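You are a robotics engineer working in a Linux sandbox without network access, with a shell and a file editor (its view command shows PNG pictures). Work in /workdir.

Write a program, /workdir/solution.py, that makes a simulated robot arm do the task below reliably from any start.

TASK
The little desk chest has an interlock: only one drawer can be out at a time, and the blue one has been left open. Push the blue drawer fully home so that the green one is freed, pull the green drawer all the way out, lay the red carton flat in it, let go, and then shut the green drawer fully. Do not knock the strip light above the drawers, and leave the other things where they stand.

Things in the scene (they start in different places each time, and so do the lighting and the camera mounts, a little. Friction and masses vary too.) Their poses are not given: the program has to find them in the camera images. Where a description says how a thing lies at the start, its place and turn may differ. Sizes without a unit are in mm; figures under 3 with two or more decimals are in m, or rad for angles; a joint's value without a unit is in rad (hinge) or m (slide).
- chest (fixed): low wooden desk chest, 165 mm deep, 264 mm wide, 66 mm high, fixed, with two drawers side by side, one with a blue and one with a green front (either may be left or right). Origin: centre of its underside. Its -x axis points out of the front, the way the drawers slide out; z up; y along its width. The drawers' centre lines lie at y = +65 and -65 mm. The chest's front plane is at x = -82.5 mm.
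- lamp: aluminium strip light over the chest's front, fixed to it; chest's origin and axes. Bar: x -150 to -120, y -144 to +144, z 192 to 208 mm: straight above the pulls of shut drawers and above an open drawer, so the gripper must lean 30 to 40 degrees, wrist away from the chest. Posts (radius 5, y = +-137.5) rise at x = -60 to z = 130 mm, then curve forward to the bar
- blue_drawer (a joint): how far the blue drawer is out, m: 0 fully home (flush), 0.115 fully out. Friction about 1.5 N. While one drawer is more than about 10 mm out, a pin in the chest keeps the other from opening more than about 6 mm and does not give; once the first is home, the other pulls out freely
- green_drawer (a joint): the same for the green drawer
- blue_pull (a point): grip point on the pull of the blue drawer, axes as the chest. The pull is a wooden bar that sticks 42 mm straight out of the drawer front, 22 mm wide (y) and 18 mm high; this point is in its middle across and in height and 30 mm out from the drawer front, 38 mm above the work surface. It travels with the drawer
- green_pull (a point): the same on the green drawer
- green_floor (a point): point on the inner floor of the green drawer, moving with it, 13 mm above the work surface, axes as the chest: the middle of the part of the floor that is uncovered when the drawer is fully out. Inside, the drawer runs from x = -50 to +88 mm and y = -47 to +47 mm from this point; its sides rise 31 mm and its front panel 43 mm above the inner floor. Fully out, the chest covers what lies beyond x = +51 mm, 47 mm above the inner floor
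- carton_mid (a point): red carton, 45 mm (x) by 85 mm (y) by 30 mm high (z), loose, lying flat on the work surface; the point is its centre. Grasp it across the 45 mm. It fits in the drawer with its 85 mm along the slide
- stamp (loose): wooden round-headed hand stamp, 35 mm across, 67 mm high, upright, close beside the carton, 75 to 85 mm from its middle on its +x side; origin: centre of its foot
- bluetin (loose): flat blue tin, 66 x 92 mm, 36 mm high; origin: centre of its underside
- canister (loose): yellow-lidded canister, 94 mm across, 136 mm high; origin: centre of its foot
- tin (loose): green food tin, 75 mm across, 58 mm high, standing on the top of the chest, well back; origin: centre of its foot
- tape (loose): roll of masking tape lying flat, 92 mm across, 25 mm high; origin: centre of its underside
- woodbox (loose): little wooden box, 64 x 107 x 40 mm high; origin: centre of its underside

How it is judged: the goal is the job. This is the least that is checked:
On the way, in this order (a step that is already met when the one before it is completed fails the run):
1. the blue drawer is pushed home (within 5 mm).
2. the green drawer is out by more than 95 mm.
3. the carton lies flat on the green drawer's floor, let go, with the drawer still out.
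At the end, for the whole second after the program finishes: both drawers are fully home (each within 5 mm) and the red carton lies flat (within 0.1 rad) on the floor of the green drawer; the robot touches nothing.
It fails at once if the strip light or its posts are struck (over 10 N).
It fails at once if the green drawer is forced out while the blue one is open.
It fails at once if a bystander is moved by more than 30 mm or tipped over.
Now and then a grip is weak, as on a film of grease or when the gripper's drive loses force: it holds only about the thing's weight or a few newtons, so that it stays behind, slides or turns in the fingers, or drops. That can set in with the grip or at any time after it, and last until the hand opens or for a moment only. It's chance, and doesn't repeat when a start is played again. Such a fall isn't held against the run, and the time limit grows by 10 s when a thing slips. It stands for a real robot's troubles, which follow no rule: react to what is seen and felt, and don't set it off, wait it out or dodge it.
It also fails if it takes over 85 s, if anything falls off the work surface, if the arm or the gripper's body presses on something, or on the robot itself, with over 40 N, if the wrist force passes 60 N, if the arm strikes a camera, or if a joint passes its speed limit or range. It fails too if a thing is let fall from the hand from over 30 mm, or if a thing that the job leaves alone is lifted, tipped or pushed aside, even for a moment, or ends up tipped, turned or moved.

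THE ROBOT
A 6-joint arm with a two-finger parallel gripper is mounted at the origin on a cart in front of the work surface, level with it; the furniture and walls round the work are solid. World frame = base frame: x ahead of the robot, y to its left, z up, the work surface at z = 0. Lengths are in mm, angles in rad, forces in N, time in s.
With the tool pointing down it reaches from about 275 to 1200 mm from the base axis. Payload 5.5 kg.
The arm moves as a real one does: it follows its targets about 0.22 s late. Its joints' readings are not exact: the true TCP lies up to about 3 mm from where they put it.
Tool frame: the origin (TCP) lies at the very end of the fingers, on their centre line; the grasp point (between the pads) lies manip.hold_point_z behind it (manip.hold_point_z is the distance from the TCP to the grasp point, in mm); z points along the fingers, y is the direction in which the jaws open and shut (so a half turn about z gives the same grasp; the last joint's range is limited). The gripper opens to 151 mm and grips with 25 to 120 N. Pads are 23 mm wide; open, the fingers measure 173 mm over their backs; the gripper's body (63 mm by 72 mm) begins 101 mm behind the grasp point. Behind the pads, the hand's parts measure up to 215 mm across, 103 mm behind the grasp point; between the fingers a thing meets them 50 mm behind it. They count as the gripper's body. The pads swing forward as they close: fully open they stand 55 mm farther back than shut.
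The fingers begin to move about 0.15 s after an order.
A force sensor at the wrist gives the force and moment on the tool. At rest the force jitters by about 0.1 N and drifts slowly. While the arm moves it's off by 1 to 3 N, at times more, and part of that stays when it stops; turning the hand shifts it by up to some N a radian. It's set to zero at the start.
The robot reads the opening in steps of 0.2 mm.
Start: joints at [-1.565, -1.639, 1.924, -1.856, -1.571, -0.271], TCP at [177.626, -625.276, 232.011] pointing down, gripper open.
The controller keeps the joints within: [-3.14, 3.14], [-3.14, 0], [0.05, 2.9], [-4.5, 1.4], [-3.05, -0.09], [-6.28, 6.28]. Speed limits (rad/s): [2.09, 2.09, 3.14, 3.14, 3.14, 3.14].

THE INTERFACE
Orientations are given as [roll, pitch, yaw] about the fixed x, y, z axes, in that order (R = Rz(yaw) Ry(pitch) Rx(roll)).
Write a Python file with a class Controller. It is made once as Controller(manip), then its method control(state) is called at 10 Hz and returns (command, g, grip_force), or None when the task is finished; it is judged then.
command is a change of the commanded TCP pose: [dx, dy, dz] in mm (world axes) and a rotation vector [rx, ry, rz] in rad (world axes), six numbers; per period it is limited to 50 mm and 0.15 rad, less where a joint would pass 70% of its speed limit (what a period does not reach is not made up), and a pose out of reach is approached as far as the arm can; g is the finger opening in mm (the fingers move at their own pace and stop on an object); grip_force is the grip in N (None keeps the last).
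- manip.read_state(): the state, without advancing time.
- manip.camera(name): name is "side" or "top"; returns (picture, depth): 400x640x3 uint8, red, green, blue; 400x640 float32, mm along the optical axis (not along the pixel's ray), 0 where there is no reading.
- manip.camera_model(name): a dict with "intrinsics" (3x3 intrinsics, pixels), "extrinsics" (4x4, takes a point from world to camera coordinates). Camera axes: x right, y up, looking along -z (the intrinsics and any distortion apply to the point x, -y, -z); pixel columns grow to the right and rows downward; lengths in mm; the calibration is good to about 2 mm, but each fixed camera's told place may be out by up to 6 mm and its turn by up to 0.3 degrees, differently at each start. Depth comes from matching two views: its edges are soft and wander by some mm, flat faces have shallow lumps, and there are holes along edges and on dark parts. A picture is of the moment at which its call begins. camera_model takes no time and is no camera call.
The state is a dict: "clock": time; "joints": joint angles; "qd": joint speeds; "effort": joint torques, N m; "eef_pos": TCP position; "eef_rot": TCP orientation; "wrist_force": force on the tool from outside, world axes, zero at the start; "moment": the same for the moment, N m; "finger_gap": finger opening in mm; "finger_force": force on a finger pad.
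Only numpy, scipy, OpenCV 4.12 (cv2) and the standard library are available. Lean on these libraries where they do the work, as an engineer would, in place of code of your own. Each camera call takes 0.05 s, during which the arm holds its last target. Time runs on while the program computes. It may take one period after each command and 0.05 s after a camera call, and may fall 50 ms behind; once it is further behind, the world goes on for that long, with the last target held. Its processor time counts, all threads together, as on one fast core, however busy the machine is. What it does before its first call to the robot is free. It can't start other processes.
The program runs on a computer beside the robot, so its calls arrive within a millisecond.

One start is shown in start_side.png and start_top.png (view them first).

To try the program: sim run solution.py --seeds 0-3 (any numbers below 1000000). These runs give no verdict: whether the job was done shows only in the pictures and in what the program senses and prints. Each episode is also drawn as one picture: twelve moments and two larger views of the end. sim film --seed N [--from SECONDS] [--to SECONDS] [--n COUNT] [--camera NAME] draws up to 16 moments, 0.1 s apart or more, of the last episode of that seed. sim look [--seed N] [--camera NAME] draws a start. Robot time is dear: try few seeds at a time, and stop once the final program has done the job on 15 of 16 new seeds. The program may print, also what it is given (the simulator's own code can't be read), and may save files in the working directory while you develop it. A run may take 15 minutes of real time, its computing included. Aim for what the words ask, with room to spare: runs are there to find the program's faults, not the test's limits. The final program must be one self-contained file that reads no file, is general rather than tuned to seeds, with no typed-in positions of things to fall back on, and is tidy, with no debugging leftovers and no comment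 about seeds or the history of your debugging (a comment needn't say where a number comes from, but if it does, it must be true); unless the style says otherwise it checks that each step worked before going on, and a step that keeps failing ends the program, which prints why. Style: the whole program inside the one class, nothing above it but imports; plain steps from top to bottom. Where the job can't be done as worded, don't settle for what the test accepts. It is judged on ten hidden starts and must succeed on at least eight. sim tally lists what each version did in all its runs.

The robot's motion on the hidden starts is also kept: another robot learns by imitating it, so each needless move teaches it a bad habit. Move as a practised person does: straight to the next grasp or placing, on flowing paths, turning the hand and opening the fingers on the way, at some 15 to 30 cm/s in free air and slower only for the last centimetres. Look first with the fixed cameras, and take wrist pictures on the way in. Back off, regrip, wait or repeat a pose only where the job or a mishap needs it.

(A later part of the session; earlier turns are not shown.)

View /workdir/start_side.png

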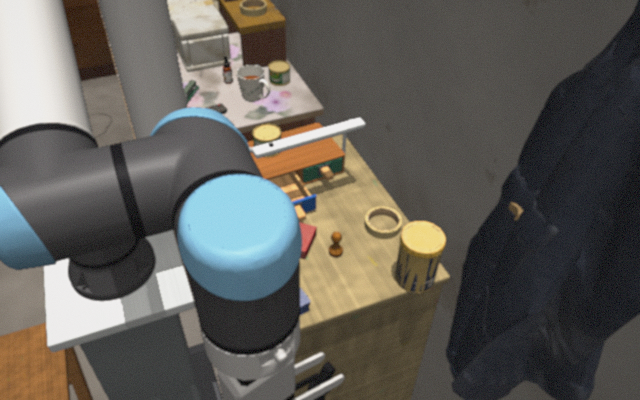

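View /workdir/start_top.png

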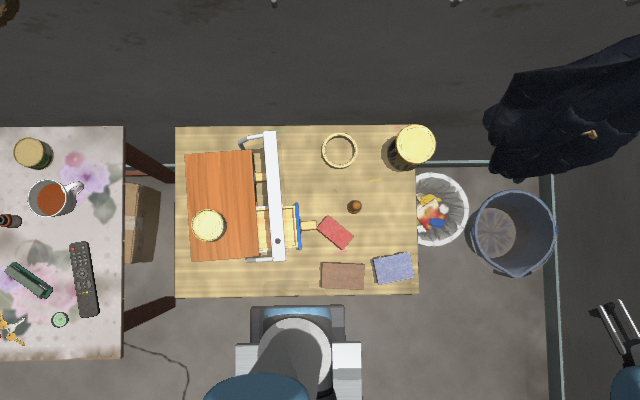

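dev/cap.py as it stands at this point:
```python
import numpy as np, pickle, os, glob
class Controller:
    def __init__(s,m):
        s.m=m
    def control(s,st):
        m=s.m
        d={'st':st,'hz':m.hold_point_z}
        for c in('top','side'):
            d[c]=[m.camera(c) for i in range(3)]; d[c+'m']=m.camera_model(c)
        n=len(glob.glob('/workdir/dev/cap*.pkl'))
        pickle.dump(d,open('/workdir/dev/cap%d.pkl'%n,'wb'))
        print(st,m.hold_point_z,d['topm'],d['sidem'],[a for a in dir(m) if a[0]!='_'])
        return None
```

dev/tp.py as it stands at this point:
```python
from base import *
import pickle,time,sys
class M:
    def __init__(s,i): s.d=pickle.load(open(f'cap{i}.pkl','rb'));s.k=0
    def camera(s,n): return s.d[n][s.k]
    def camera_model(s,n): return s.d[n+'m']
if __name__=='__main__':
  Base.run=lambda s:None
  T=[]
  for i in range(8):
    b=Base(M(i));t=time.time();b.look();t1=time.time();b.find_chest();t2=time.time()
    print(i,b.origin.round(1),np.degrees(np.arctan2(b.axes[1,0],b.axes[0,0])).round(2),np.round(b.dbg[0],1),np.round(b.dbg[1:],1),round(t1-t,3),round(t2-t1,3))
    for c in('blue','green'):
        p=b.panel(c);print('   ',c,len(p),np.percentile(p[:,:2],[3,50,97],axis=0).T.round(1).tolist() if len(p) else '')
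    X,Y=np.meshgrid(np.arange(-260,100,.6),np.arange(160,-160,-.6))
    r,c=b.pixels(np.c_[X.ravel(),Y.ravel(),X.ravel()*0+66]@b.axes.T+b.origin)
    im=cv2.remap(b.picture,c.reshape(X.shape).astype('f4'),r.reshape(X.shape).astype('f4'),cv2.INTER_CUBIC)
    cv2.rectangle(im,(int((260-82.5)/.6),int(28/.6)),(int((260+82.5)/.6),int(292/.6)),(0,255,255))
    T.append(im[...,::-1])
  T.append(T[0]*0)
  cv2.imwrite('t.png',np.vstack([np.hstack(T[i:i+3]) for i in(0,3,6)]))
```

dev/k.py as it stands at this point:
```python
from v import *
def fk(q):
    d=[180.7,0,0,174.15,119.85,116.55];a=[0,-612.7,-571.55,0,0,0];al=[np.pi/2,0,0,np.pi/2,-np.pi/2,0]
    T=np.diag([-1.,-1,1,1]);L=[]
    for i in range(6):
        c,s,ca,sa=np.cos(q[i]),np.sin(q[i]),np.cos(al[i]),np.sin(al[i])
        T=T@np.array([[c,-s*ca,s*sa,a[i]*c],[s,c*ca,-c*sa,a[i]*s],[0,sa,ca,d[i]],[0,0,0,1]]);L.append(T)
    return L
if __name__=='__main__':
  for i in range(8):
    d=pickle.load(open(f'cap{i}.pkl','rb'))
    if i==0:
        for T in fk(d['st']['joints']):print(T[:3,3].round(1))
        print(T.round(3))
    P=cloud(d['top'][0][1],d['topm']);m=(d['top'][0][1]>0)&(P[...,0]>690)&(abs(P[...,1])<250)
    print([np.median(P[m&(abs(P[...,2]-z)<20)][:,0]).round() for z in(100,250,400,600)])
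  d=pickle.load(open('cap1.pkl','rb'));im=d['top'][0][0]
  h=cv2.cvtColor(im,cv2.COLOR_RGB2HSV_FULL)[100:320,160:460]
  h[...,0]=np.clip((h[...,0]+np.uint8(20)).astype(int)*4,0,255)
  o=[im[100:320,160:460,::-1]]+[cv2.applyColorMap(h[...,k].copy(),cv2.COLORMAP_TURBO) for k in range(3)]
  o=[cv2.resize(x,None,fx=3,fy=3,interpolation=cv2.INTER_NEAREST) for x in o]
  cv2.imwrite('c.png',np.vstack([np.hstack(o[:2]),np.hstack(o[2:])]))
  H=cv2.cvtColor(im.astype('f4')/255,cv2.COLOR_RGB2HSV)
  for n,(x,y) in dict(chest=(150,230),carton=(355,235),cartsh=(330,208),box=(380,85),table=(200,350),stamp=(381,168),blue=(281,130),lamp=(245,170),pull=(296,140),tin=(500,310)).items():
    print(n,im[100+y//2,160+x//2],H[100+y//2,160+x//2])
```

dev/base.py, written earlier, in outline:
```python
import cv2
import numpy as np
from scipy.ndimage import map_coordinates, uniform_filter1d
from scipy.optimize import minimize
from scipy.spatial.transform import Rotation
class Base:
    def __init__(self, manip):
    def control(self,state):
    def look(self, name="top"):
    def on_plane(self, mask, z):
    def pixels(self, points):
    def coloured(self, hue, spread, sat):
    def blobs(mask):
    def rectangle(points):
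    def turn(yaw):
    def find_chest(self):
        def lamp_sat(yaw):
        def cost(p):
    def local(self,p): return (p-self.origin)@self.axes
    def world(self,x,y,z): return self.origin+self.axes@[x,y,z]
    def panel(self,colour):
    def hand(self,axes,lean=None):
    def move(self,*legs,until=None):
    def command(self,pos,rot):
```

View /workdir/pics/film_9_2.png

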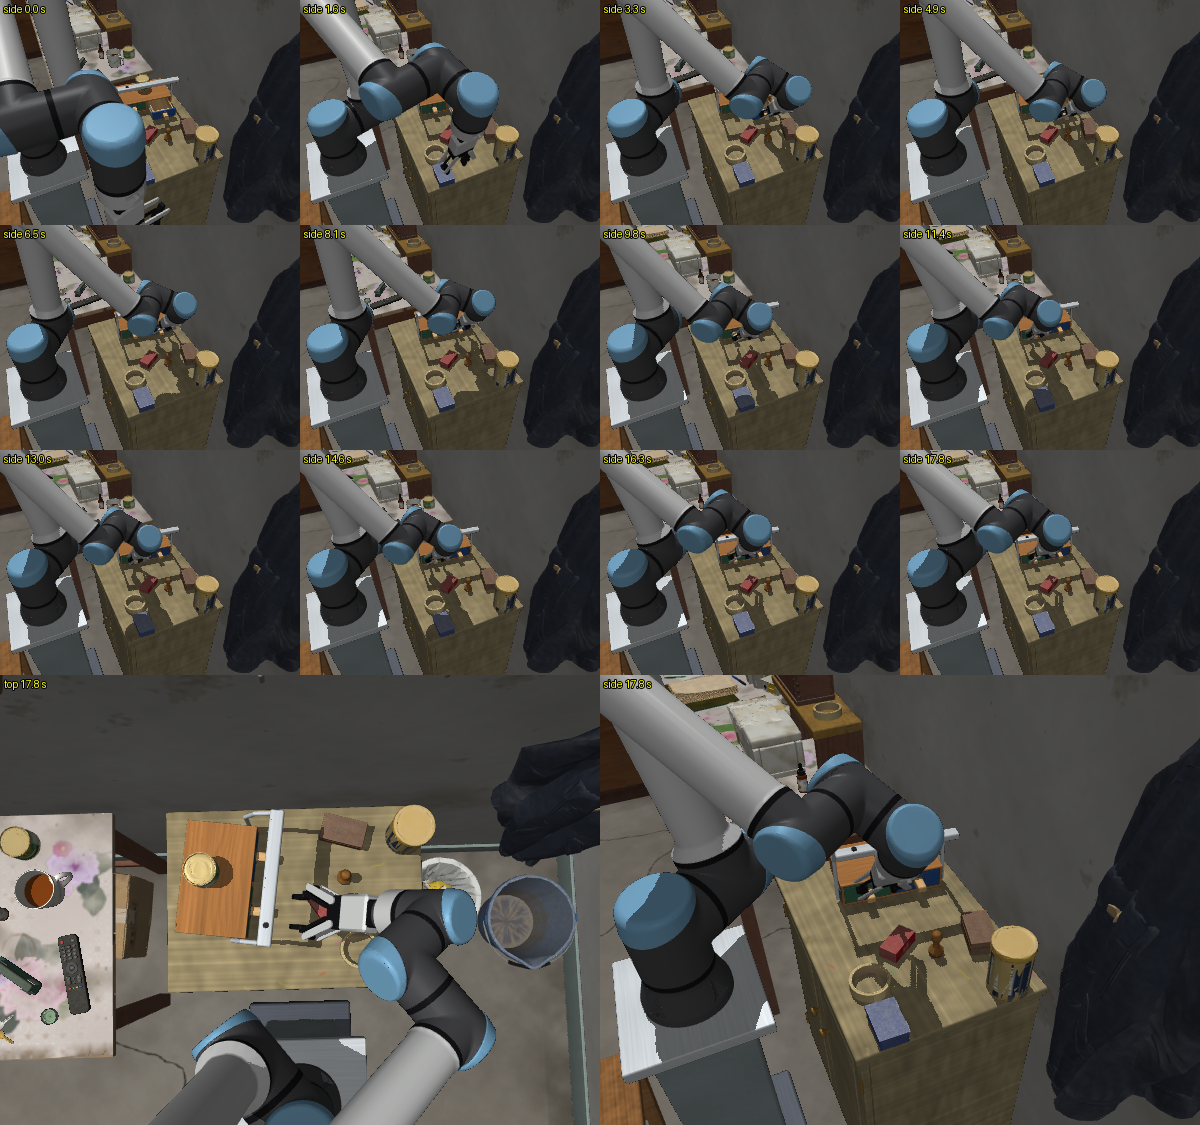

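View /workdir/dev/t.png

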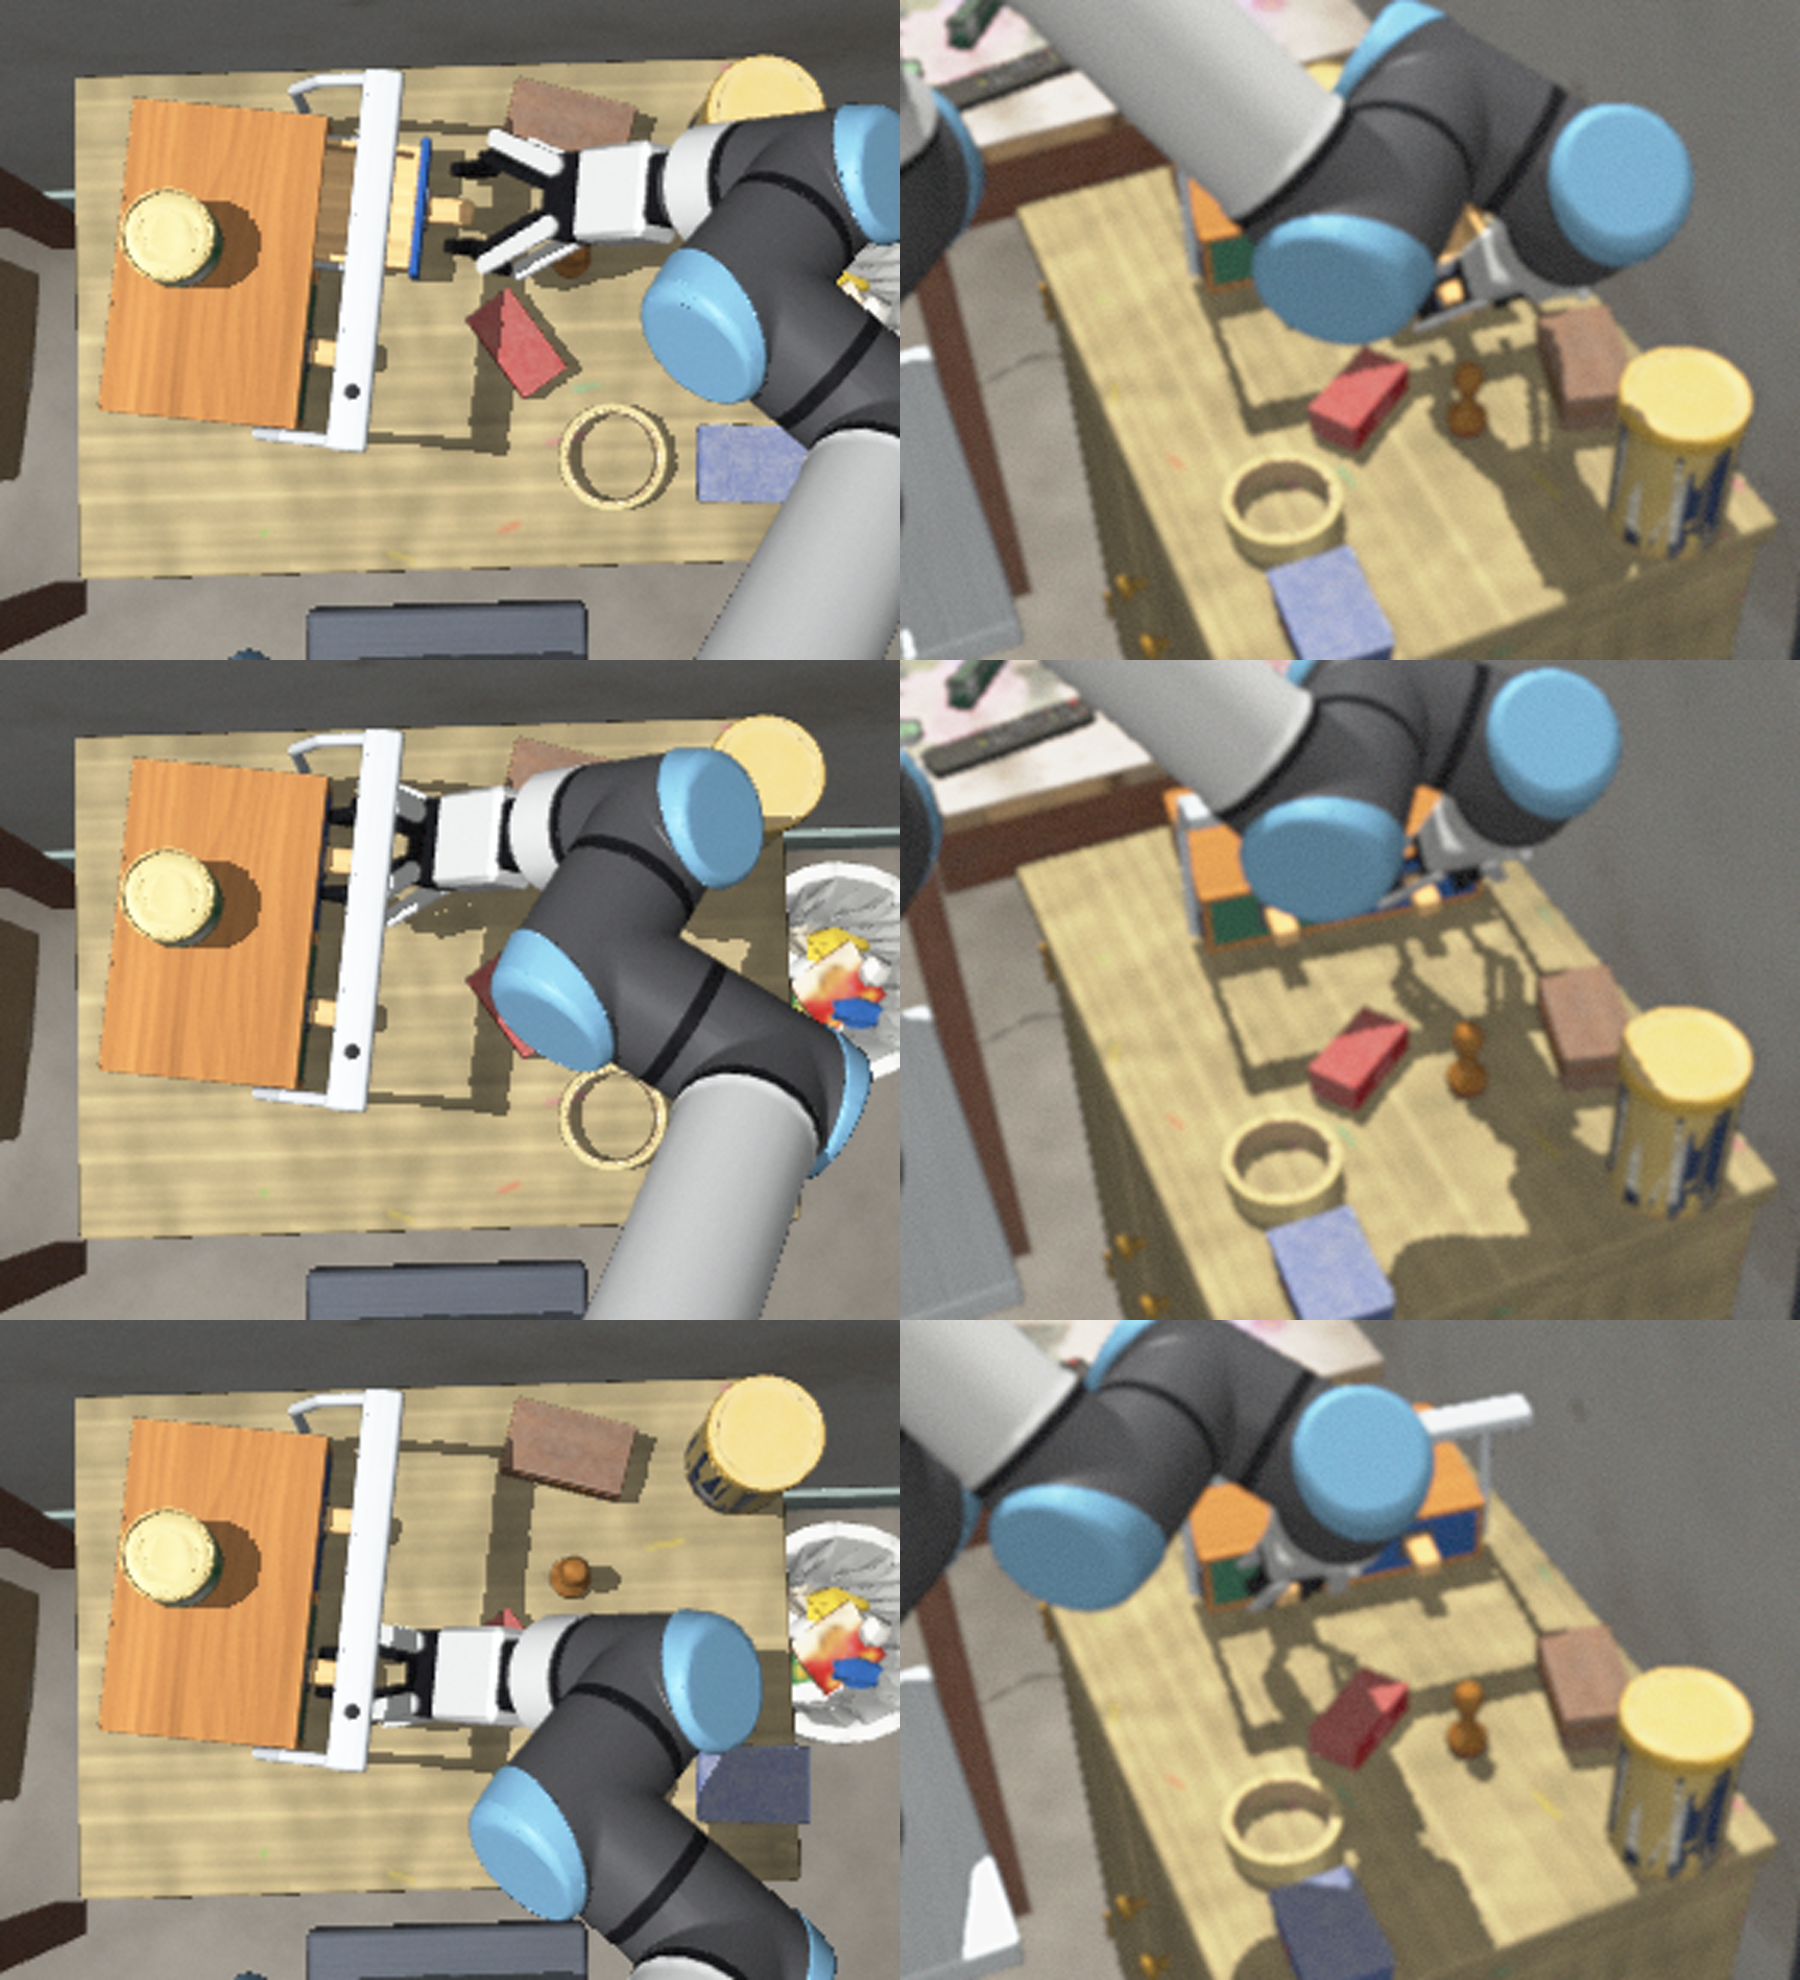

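```bash
cd /workdir; cat > dev/cap.py <<'E'
import pickle,time
class Controller:
    def __init__(s,m): s.m=m
    def control(s,st):
        d={'st':st,'top':[s.m.camera('top')],'topm':s.m.camera_model('top')}
        pickle.dump(d,open('/workdir/dev/capx%d.pkl'%time.time_ns(),'wb'))
E
sim run dev/cap.py --seeds 10-33 | tail -1; cd dev; n=8; for f in capx*.pkl; do mv $f cap$n.pkl; n=$((n+1)); done
cat > dist.py <<'E'
from tp import *
from k import fk
from scipy.optimize import least_squares
Base.run=lambda s:None
def ik(p,R):
    def f(q):
        T=fk(q)[-1];Rt=T[:3,:3]@np.array([[0,1,0],[-1,0,0],[0,0,1]]).T
        return np.r_[T[:3,3]+282.5*T[:3,2]-p,200*(Rotation.from_matrix(Rt)*R.inv()).as_rotvec()]
    r=least_squares(f,[-.9,-1.7,2.2,-2,-1.3,0]);return r.x,r.cost
T=[]
for i in range(32):
    b=Base(M(i));b.look();b.find_chest()
    red=b.blobs(b.coloured(0,14,.33)&(abs(b.height-28)<20))[0]
    c,yaw,L,W=b.rectangle(b.on_plane(red,22));yaw%=np.pi
    p=b.panel('blue')
    q,cost=ik(c+[0,0,12],b.hand(b.turn(yaw)))
    print(i,b.origin[:2].round(),np.degrees(np.arctan2(b.axes[1,0],b.axes[0,0])).round(),'blue',len(p),np.median(p[:,:2],0).round() if len(p) else '','carton',c[:2].round(),b.local(c)[:2].round(),np.degrees(yaw).round(),round(L),round(W),q.round(2),round(cost),fk(q)[2][:3,3].round(),fk(q)[4][:3,3].round())
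    T.append(b.picture[100:320,160:460,::-1])
cv2.imwrite('t.png',cv2.resize(np.vstack([np.hstack(T[i:i+4]) for i in range(8,32,4)]),None,fx=1.4,fy=1.4))
S=pickle.load(open('snaps.pkl','rb'))
o=[cv2.resize(np.clip(s[1][0][0][0][135:245,255:385].astype(int)*2,0,255).astype('u1'),None,fx=6,fy=6,interpolation=cv2.INTER_NEAREST) for s in S]
cv2.imwrite('c.png',np.vstack([np.hstack(o[:2]),np.hstack(o[2:])])[...,::-1])
print(S[0][1][0][0][0].max(2)[150:162,307:322])
E
python3 dist.py
```

View /workdir/dev/t.png

View /workdir/dev/c.png

```text
24 run
0 [528. 203.] 89.0 blue 137 [-151.  -61.] carton [ 439. -120.] [-325.   82.] 52.0 84 46 [-1.26 -1.76  2.57 -1.94 -1.02 -2.29] 0 [  85. -267.  372.] [ 284. -318.  322.]
1 [539. 183.] 83.0 blue 137 [-167.  -61.] carton [466. -69.] [-259.   41.] 35.0 85 46 [-1.23 -1.98  2.75 -2.13 -0.92 -1.91] 0 [  56. -159.  347.] [ 259. -211.  322.]
2 [485. 156.] 91.0 blue 132 [-172.  -65.] carton [ 461. -227.] [-382.   34.] 34.0 85 47 [-1.37 -1.7   2.55 -2.12 -0.95 -2.07] 0 [  60. -291.  358.] [ 253. -368.  322.]
3 [519. 179.] 81.0 blue 0  carton [ 493. -157.] [-336.  -25.] 55.0 84 47 [-1.16 -1.6   2.44 -2.01 -1.   -2.24] 0 [ 146. -332.  369.] [ 350. -363.  322.]
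4 [480. 172.] 97.0 blue 130 [-180.  -62.] carton [ 467. -132.] [-300.   49.] 61.0 84 47 [-1.16 -1.63  2.45 -1.94 -1.04 -2.34] 0 [ 141. -322.  375.] [ 344. -350.  322.]
5 [501. 199.] 82.0 blue 141 [-182.  -63.] carton [583. -77.] [-263. -118.] 68.0 81 48 [-0.87 -1.48  2.32 -2.05 -0.98 -2.17] 0 [ 283. -336.  365.] [ 488. -310.  322.]
6 [511. 218.] 82.0 blue 25 [-145.  104.] carton [ 469. -105.] [-326.   -4.] 71.0 85 46 [-1.07 -1.59  2.4  -1.88 -1.08 -2.43] 0 [ 182. -333.  379.] [ 386. -342.  322.]
7 [491. 179.] 96.0 blue 131 [-190.  -65.] carton [470. -92.] [-267.   51.] 71.0 85 46 [-1.05 -1.61  2.42 -1.89 -1.08 -2.41] 0 [ 184. -323.  378.] [ 387. -329.  322.]
8 [478. 185.] 82.0 blue 157 [-155.   66.] carton [541. -52.] [-225.  -95.] 66.0 85 48 [-0.91 -1.57  2.41 -2.05 -0.98 -2.18] 0 [ 234. -301.  365.] [ 440. -282.  322.]
9 [518. 148.] 84.0 blue 112 [-180.  -65.] carton [ 494. -195.] [-344.  -13.] 46.0 84 48 [-1.23 -1.62  2.47 -2.08 -0.97 -2.13] 0 [ 117. -328.  362.] [ 319. -375.  322.]
10 [519. 189.] 86.0 blue 125 [-163.  -68.] carton [ 593. -120.] [-303.  -96.] 96.0 85 48 [-0.78 -1.28  2.01 -1.74 -1.17 -2.58] 0 [ 427. -422.  386.] [ 621. -370.  322.]
11 [521. 182.] 86.0 blue 125 [-177.  -59.] carton [ 461. -123.] [-309.   36.] 63.0 85 47 [-1.15 -1.64  2.45 -1.92 -1.06 -2.37] 0 [ 144. -321.  376.] [ 347. -347.  322.]
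12 [487. 201.] 95.0 blue 143 [-178.   65.] carton [557. -90.] [-296.  -44.] 43.0 85 47 [-1.   -1.65  2.56 -2.33 -0.9  -1.81] 0 [ 164. -256.  340.] [ 374. -262.  322.]
13 [549. 144.] 82.0 blue 108 [-191.   65.] carton [ 563. -106.] [-246.  -48.] 65.0 85 48 [-0.94 -1.5   2.34 -2.04 -0.99 -2.19] 0 [ 250. -346.  366.] [ 457. -334.  322.]
14 [516. 206.] 87.0 blue 135 [-178.  -60.] carton [532. -81.] [-286.  -29.] 75.0 85 48 [-0.92 -1.5   2.32 -1.93 -1.05 -2.35] 0 [ 262. -343.  375.] [ 466. -323.  322.]
15 [486. 184.] 95.0 blue 100 [-159.  -64.] carton [518. -89.] [-275.   -6.] 59.0 83 46 [-1.02 -1.62  2.46 -2.05 -0.98 -2.17] 0 [ 183. -300.  365.] [ 390. -305.  322.]
16 [485. 208.] 86.0 blue 146 [-168.  -63.] carton [445. -38.] [-249.   23.] 63.0 84 45 [-1.1  -1.78  2.57 -1.92 -1.03 -2.32] 0 [ 125. -245.  373.] [ 330. -262.  322.]
17 [528. 212.] 89.0 blue 135 [-181.   66.] carton [569. -64.] [-276.  -43.] 79.0 85 48 [-0.83 -1.44  2.25 -1.93 -1.04 -2.34] 0 [ 321. -349.  374.] [ 523. -311.  322.]
18 [517. 168.] 91.0 blue 0  carton [ 446. -187.] [-354.   74.] 64.0 86 47 [-1.22 -1.57  2.37 -1.86 -1.1  -2.47] 0 [ 136. -374.  381.] [ 336. -413.  322.]
19 [536. 175.] 96.0 blue 52 [-150.  -66.] carton [ 481. -190.] [-357.   93.] 64.0 84 48 [-1.16 -1.52  2.33 -1.9  -1.07 -2.4 ] 0 [ 170. -389.  378.] [ 372. -416.  322.]
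20 [476. 208.] 92.0 blue 141 [-158.   65.] carton [537. -92.] [-303.  -48.] 63.0 85 47 [-0.98 -1.56  2.41 -2.04 -0.99 -2.19] 0 [ 215. -320.  366.] [ 421. -315.  322.]
21 [494. 173.] 93.0 blue 123 [-175.   65.] carton [ 439. -119.] [-289.   72.] 69.0 85 46 [-1.15 -1.63  2.43 -1.85 -1.11 -2.48] 0 [ 149. -331.  382.] [ 351. -354.  322.]
22 [474. 184.] 90.0 blue 0  carton [533. -84.] [-268.  -58.] 76.0 84 46 [-0.91 -1.49  2.31 -1.92 -1.06 -2.37] 0 [ 269. -349.  376.] [ 473. -328.  322.]
23 [519. 154.] 83.0 blue 10 [-175.   12.] carton [ 413. -128.] [-292.   71.] 54.0 84 46 [-1.32 -1.78  2.56 -1.88 -1.06 -2.38] 0 [  70. -271.  377.] [ 265. -330.  322.]
24 [467. 161.] 93.0 blue 116 [-167.   60.] carton [ 463. -161.] [-321.   23.] 61.0 77 36 [-1.19 -1.6   2.41 -1.91 -1.06 -2.38] 0 [ 141. -348.  377.] [ 343. -381.  322.]
25 [537. 193.] 89.0 blue 142 [-180.  -63.] carton [ 449. -177.] [-373.   78.] 30.0 84 47 [-1.39 -1.85  2.67 -2.12 -0.94 -2.  ] 0 [  39. -218.  353.] [ 231. -301.  322.]
26 [528. 194.] 82.0 blue 129 [-145.  -61.] carton [ 508. -180.] [-373.  -30.] 32.0 85 48 [-1.23 -1.71  2.6  -2.29 -0.91 -1.85] 0 [  92. -260.  343.] [ 295. -313.  322.]
27 [463. 163.] 94.0 blue 121 [-186.   69.] carton [515. -92.] [-258.  -32.] 84.0 84 46 [-0.91 -1.46  2.26 -1.84 -1.12 -2.5 ] 0 [ 288. -368.  382.] [ 489. -342.  322.]
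28 [492. 155.] 99.0 blue 128 [-160.   65.] carton [ 441. -170.] [-314.   99.] 52.0 83 45 [-1.29 -1.68  2.5  -1.94 -1.04 -2.32] 0 [  88. -310.  373.] [ 285. -367.  322.]
29 [506. 161.] 87.0 blue 124 [-159.   66.] carton [562. -78.] [-236.  -69.] 42.0 86 47 [-0.98 -1.65  2.57 -2.37 -0.9  -1.76] 0 [ 165. -246.  336.] [ 376. -248.  322.]
30 [504. 158.] 90.0 blue 124 [-171.   59.] carton [ 458. -142.] [-299.   47.] 82.0 85 46 [-1.05 -1.5   2.28 -1.79 -1.18 -2.6 ] 0 [ 222. -389.  387.] [ 424. -391.  322.]
31 [486. 168.] 97.0 blue 134 [-189.  -61.] carton [ 498. -162.] [-329.   30.] 20.0 85 47 [-1.26 -1.84  2.73 -2.43 -0.89 -1.63] 0 [  60. -188.  326.] [ 263. -249.  322.]
[[118 118 119 119 122 124 123 123 205 213 212 210 172  86  90]
 [107 105 108 107 109 109 111 110 204 213 210 211 106  29  36]
 [103 104 104 105 104 107 107 109 198 206 206 205 120  41  31]
 [103 103 105 105 105 106  89  85 122 125  94  90  48  22  29]
 [102 102 105  75  46  39  34  31  40  38  29  26  25  19  16]
 [105 105 105  52  28  33  21  17  22  18  18  15  17  21  15]
 [102 103 104  46  32  35  22  15  23  19  21  13  15  12   7]
 [104 108  92  53  33  28  21  15  21  15   7  18  15  21  23]
 [108 109 110  71  44  19  14   8  13  15  16  14  18   6  10]
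 [104 107 107 104 106 108  87 148  80  61  59  59  55  56  56]
 [104 106 105 105 104 107 104 195 200 197 194 191 115  97  97]
 [ 99 101 103 103 103 107 104 191 202 203 199 193 118 101 102]]
```

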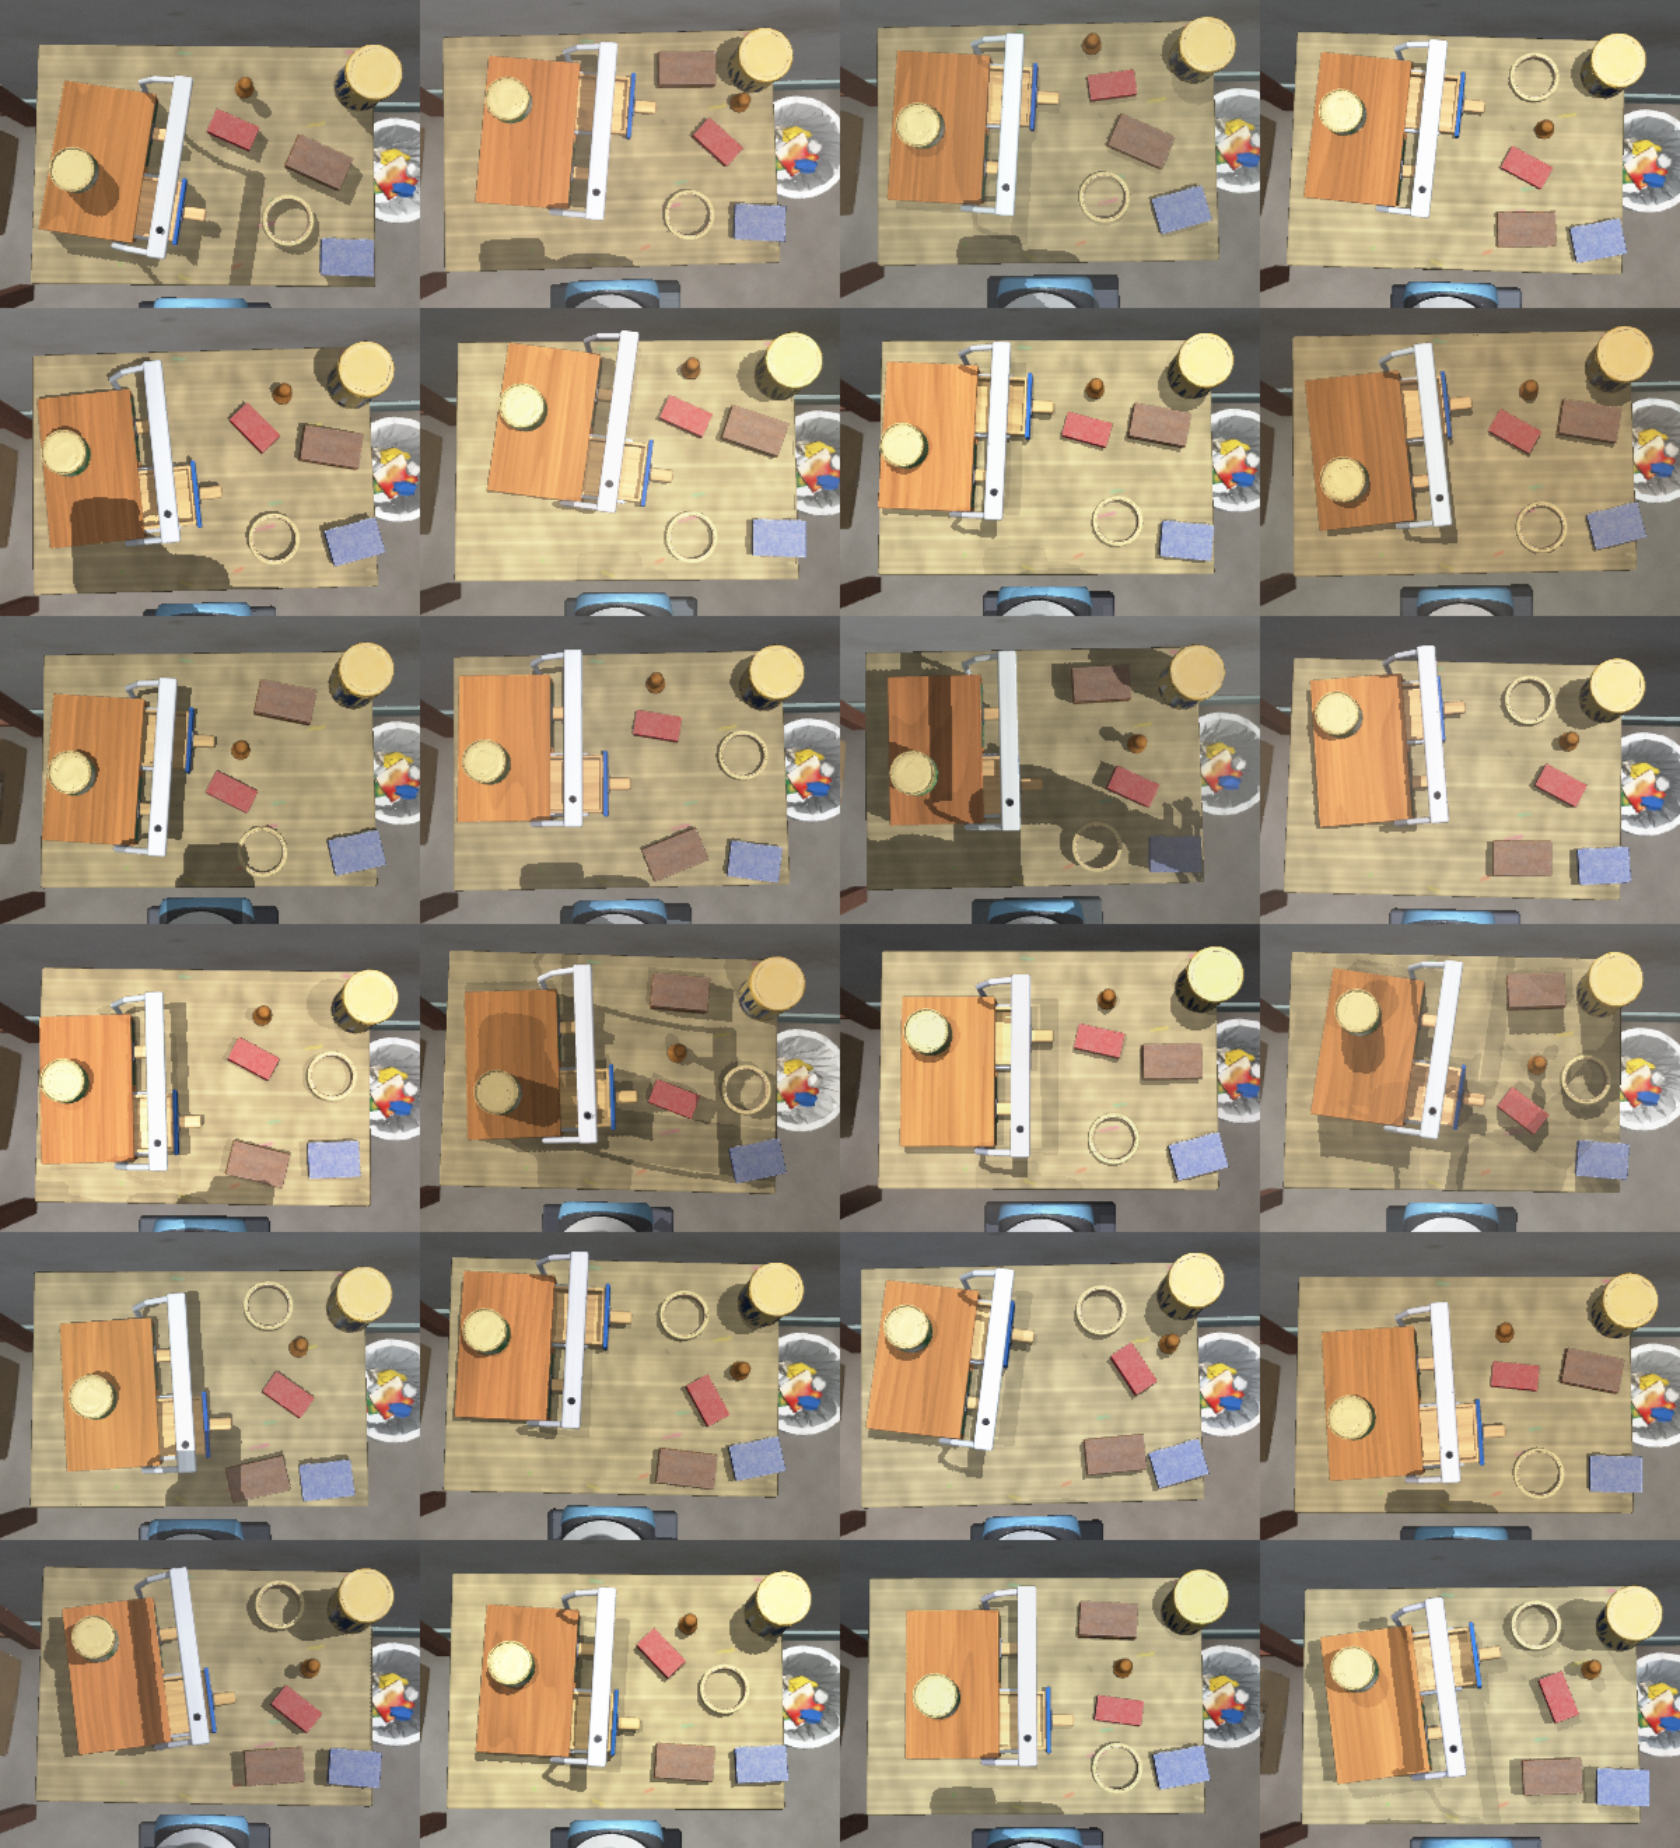

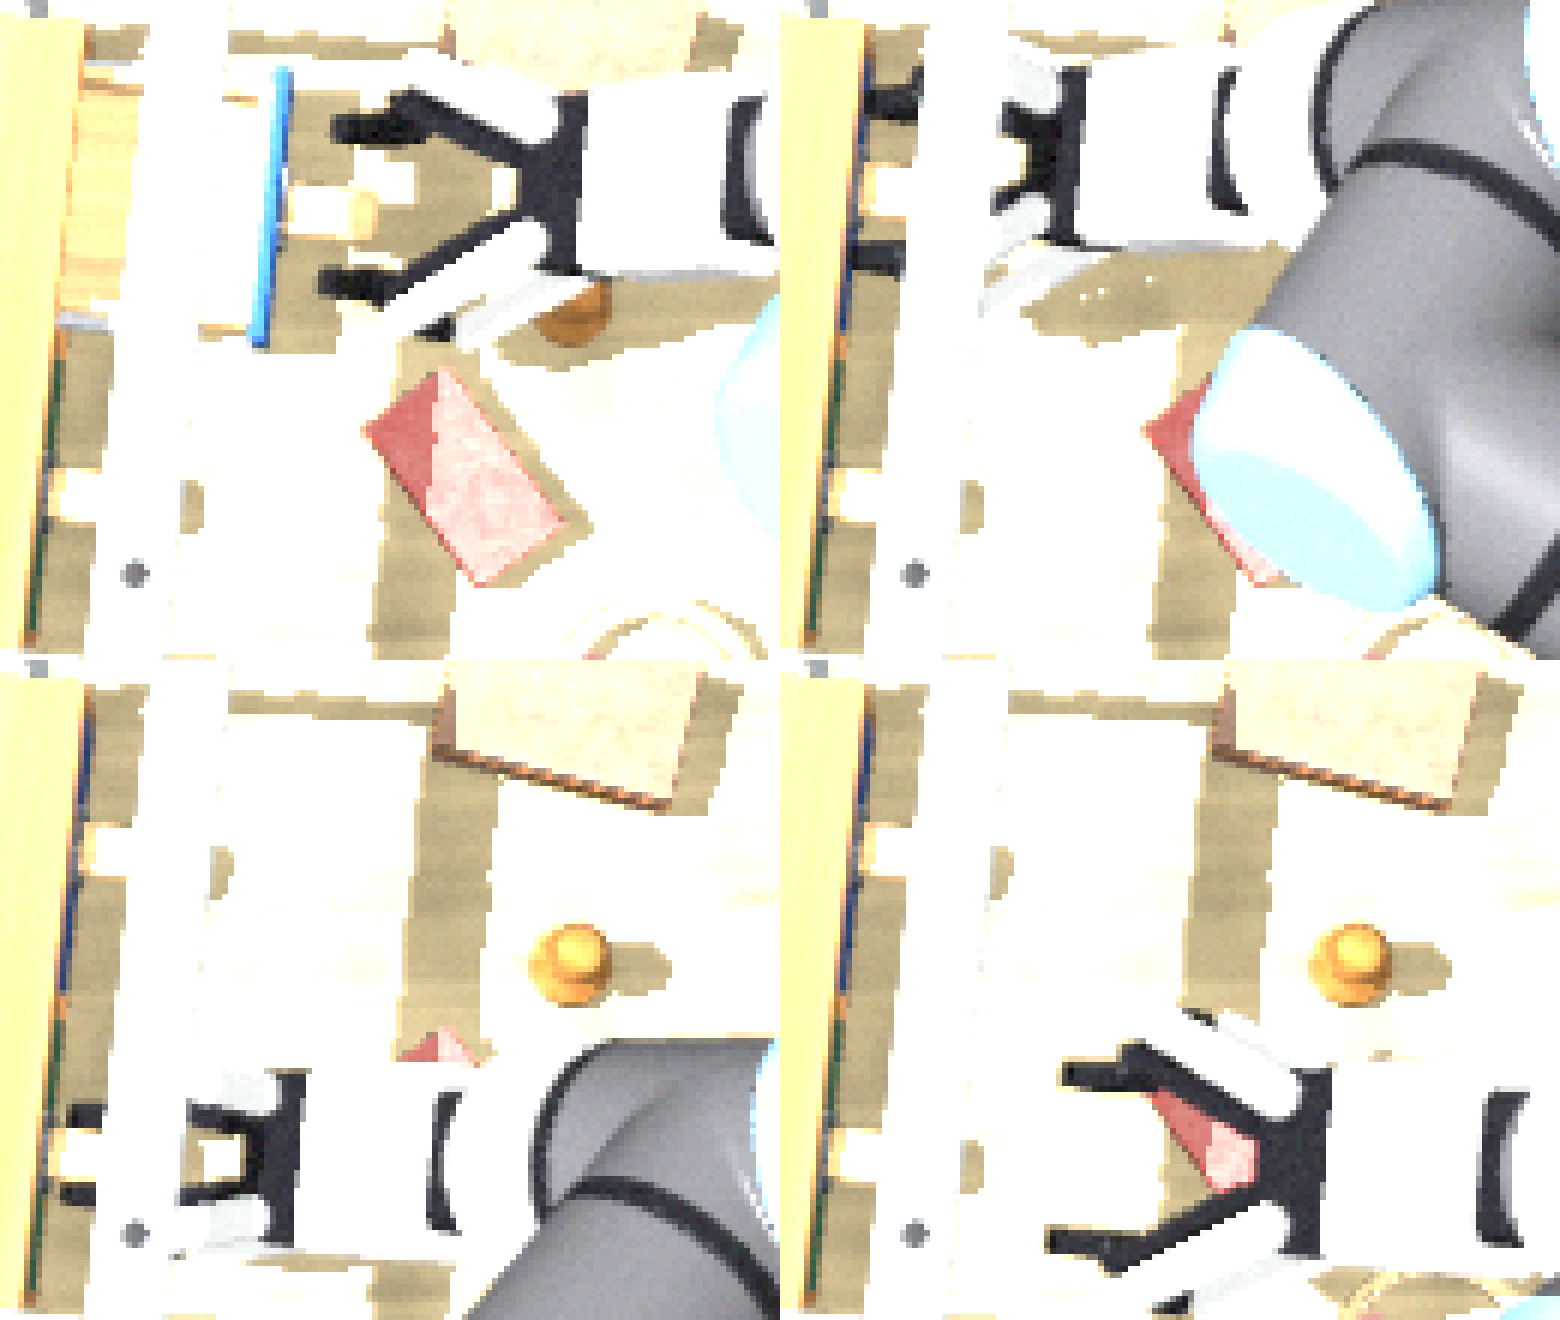

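```bash
cd /workdir/dev; cat base.py > p2.py; cat >> p2.py <<'E'
import pickle
class Controller(Base):
    def snap(s):
        s.snaps.append((s.state,s.manip.camera('top'),s.manip.camera_model('top')))
        pickle.dump(s.snaps,open('/workdir/dev/snaps2.pkl','wb'))
    def run(s):
        s.snaps=[]
        s.pos=s.state['eef_pos'];s.rot=Rotation.from_euler('xyz',s.state['eef_rot']);s.gap=151;s.grip=25
        R=s.hand(s.turn(np.radians(65)),np.radians(75));p=np.array([410,30,750.])
        yield from s.move((np.array([300,-400,500.]),s.hand(s.turn(np.radians(85))),300,56),(p,R,300,56))
        yield from s.wait(6);s.snap()
        yield from s.move((p,R*Rotation.from_euler('z',np.pi/2),300,56))
        yield from s.wait(6);s.snap()
E
cd ..; sim run dev/p2.py --seeds 2; cd dev; cat > hd.py <<'E'
from base import *
import pickle
Base.run=lambda s:None
S=pickle.load(open('snaps2.pkl','rb'));o=[]
for k,(st,cam,mod) in enumerate(S):
    class M:
        camera=lambda s,n:cam
        camera_model=lambda s,n:mod
    b=Base(M());b.look();R=Rotation.from_euler('xyz',st['eef_rot']).as_matrix()
    print(st['finger_gap'],(b.eye[:3,3]-st['eef_pos'])@R)
    Z,Y=np.meshgrid(np.arange(20,-300,-.25),np.arange(-100,100,.25))
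    P=np.c_[0*Y.ravel(),Y.ravel(),Z.ravel()] if k==0 else np.c_[Y.ravel(),0*Y.ravel(),Z.ravel()]
    r,c=b.pixels(P@R.T+st['eef_pos'])
    im=cv2.remap(b.picture,c.reshape(Y.shape).astype('f4'),r.reshape(Y.shape).astype('f4'),cv2.INTER_CUBIC)
    im=np.uint8(255*(im/255.)**.7)
    for g in range(0,1280,80): cv2.line(im,(g,0),(g,800),(255,0,0));cv2.putText(im,str(g//4-20),(g,12),0,.4,(255,255,0))
    for g in range(0,800,80): cv2.line(im,(0,g),(1280,g),(255,0,0));cv2.putText(im,str(g//4-100),(0,g),0,.4,(255,255,0))
    o.append(im[...,::-1])
cv2.imwrite('t.png',np.vstack(o))
E
python3 hd.py; cat > st.py <<'E'
from tp import *
Base.run=lambda s:None
for i in range(32):
    b=Base(M(i));b.look();b.find_chest()
    red=b.blobs(b.coloured(0,14,.33)&(abs(b.height-28)<20))[0]
    c,yaw,L,W=b.rectangle(b.on_plane(red,22));yaw%=np.pi
    m=b.coloured(28,9,.55);P=b.on_plane(m|True,15).reshape(400,640,3);m&=(np.linalg.norm(P-c,axis=2)<115)&(b.local(P)[...,0]<-215)
    s=b.on_plane(b.blobs(m)[0],18).mean(0);p=b.panel('blue')
    print(i,'stamp chest',b.local(s)[:2].round(),'carton frame',((s-c)@b.turn(yaw))[:2].round(),'blue',np.median(p[:,:2],0).round() if len(p) else '')
E
python3 st.py
```

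View /workdir/dev/t.png

```text
seed 2: ran (8.4 s)
  peaks (forces smoothed over 0.04 s; joint_speed as a share of its limit): {'wrist_N': 1.04, 'joint_speed': 0.3}
seed 2 drawn, picture: /workdir/pics/film_34_2.png
1 run
56.064 [-618.2815845     9.64187147 -220.97389297]
56.064 [   9.56237595  618.27612811 -220.96317639]
0 stamp chest [-363.   17.] carton frame [  9. -75.] blue [-151.  -61.]
1 stamp chest [-299.  -39.] carton frame [ 33. -83.] blue [-167.  -61.]
2 stamp chest [-431.  -35.] carton frame [ 31. -79.] blue [-172.  -65.]
3 stamp chest [-351. -108.] carton frame [ 23. -81.] blue 
4 stamp chest [-336.  -16.] carton frame [ 10. -75.] blue [-180.  -62.]
5 stamp chest [-263. -196.] carton frame [ 19. -76.] blue [-182.  -63.]
6 stamp chest [-339.  -93.] carton frame [  4. -90.] blue [-145.  104.]
7 stamp chest [-275.  -35.] carton frame [ 29. -81.] blue [-190.  -65.]
8 stamp chest [-235. -176.] carton frame [ 12. -80.] blue [-155.   66.]
9 stamp chest [-383.  -90.] carton frame [ 17. -85.] blue [-180.  -65.]
10 stamp chest [-265. -180.] carton frame [ 22. -90.] blue [-163.  -68.]
11 stamp chest [-337.  -39.] carton frame [  3. -80.] blue [-177.  -59.]
12 stamp chest [-355. -100.] carton frame [  8. -81.] blue [-178.   65.]
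13 stamp chest [-248. -146.] carton frame [ 28. -94.] blue [-191.   65.]
14 stamp chest [-299. -107.] carton frame [  4. -79.] blue [-178.  -60.]
15 stamp chest [-311.  -80.] carton frame [ 14. -81.] blue [-159.  -64.]
16 stamp chest [-261.  -56.] carton frame [ 20. -77.] blue [-168.  -63.]
17 stamp chest [-276. -124.] carton frame [ 13. -80.] blue [-181.   66.]
18 stamp chest [-366.   -5.] carton frame [ 24. -76.] blue 
19 stamp chest [-387.   11.] carton frame [ 17. -86.] blue [-150.  -66.]
20 stamp chest [-323. -128.] carton frame [ 22. -80.] blue [-158.   65.]
21 stamp chest [-298.  -14.] carton frame [ 26. -82.] blue [-175.   65.]
22 stamp chest [-283. -134.] carton frame [  4. -78.] blue 
23 stamp chest [-308.  -22.] carton frame [ 32. -89.] blue [-175.   12.]
24 stamp chest [-347.  -66.] carton frame [ 25. -89.] blue [-167.   60.]
25 stamp chest [-432.   20.] carton frame [ 19. -82.] blue [-180.  -63.]
26 stamp chest [-434.  -85.] carton frame [  3. -82.] blue [-145.  -61.]
27 stamp chest [-246. -114.] carton frame [ 27. -78.] blue [-186.   69.]
28 stamp chest [-351.   29.] carton frame [ 26. -75.] blue [-160.   65.]
29 stamp chest [-284. -127.] carton frame [  6. -76.] blue [-159.   66.]
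30 stamp chest [-308.  -32.] carton frame [  2. -79.] blue [-171.   59.]
31 stamp chest [-397.  -13.] carton frame [ 26. -76.] blue [-189.  -61.]
```

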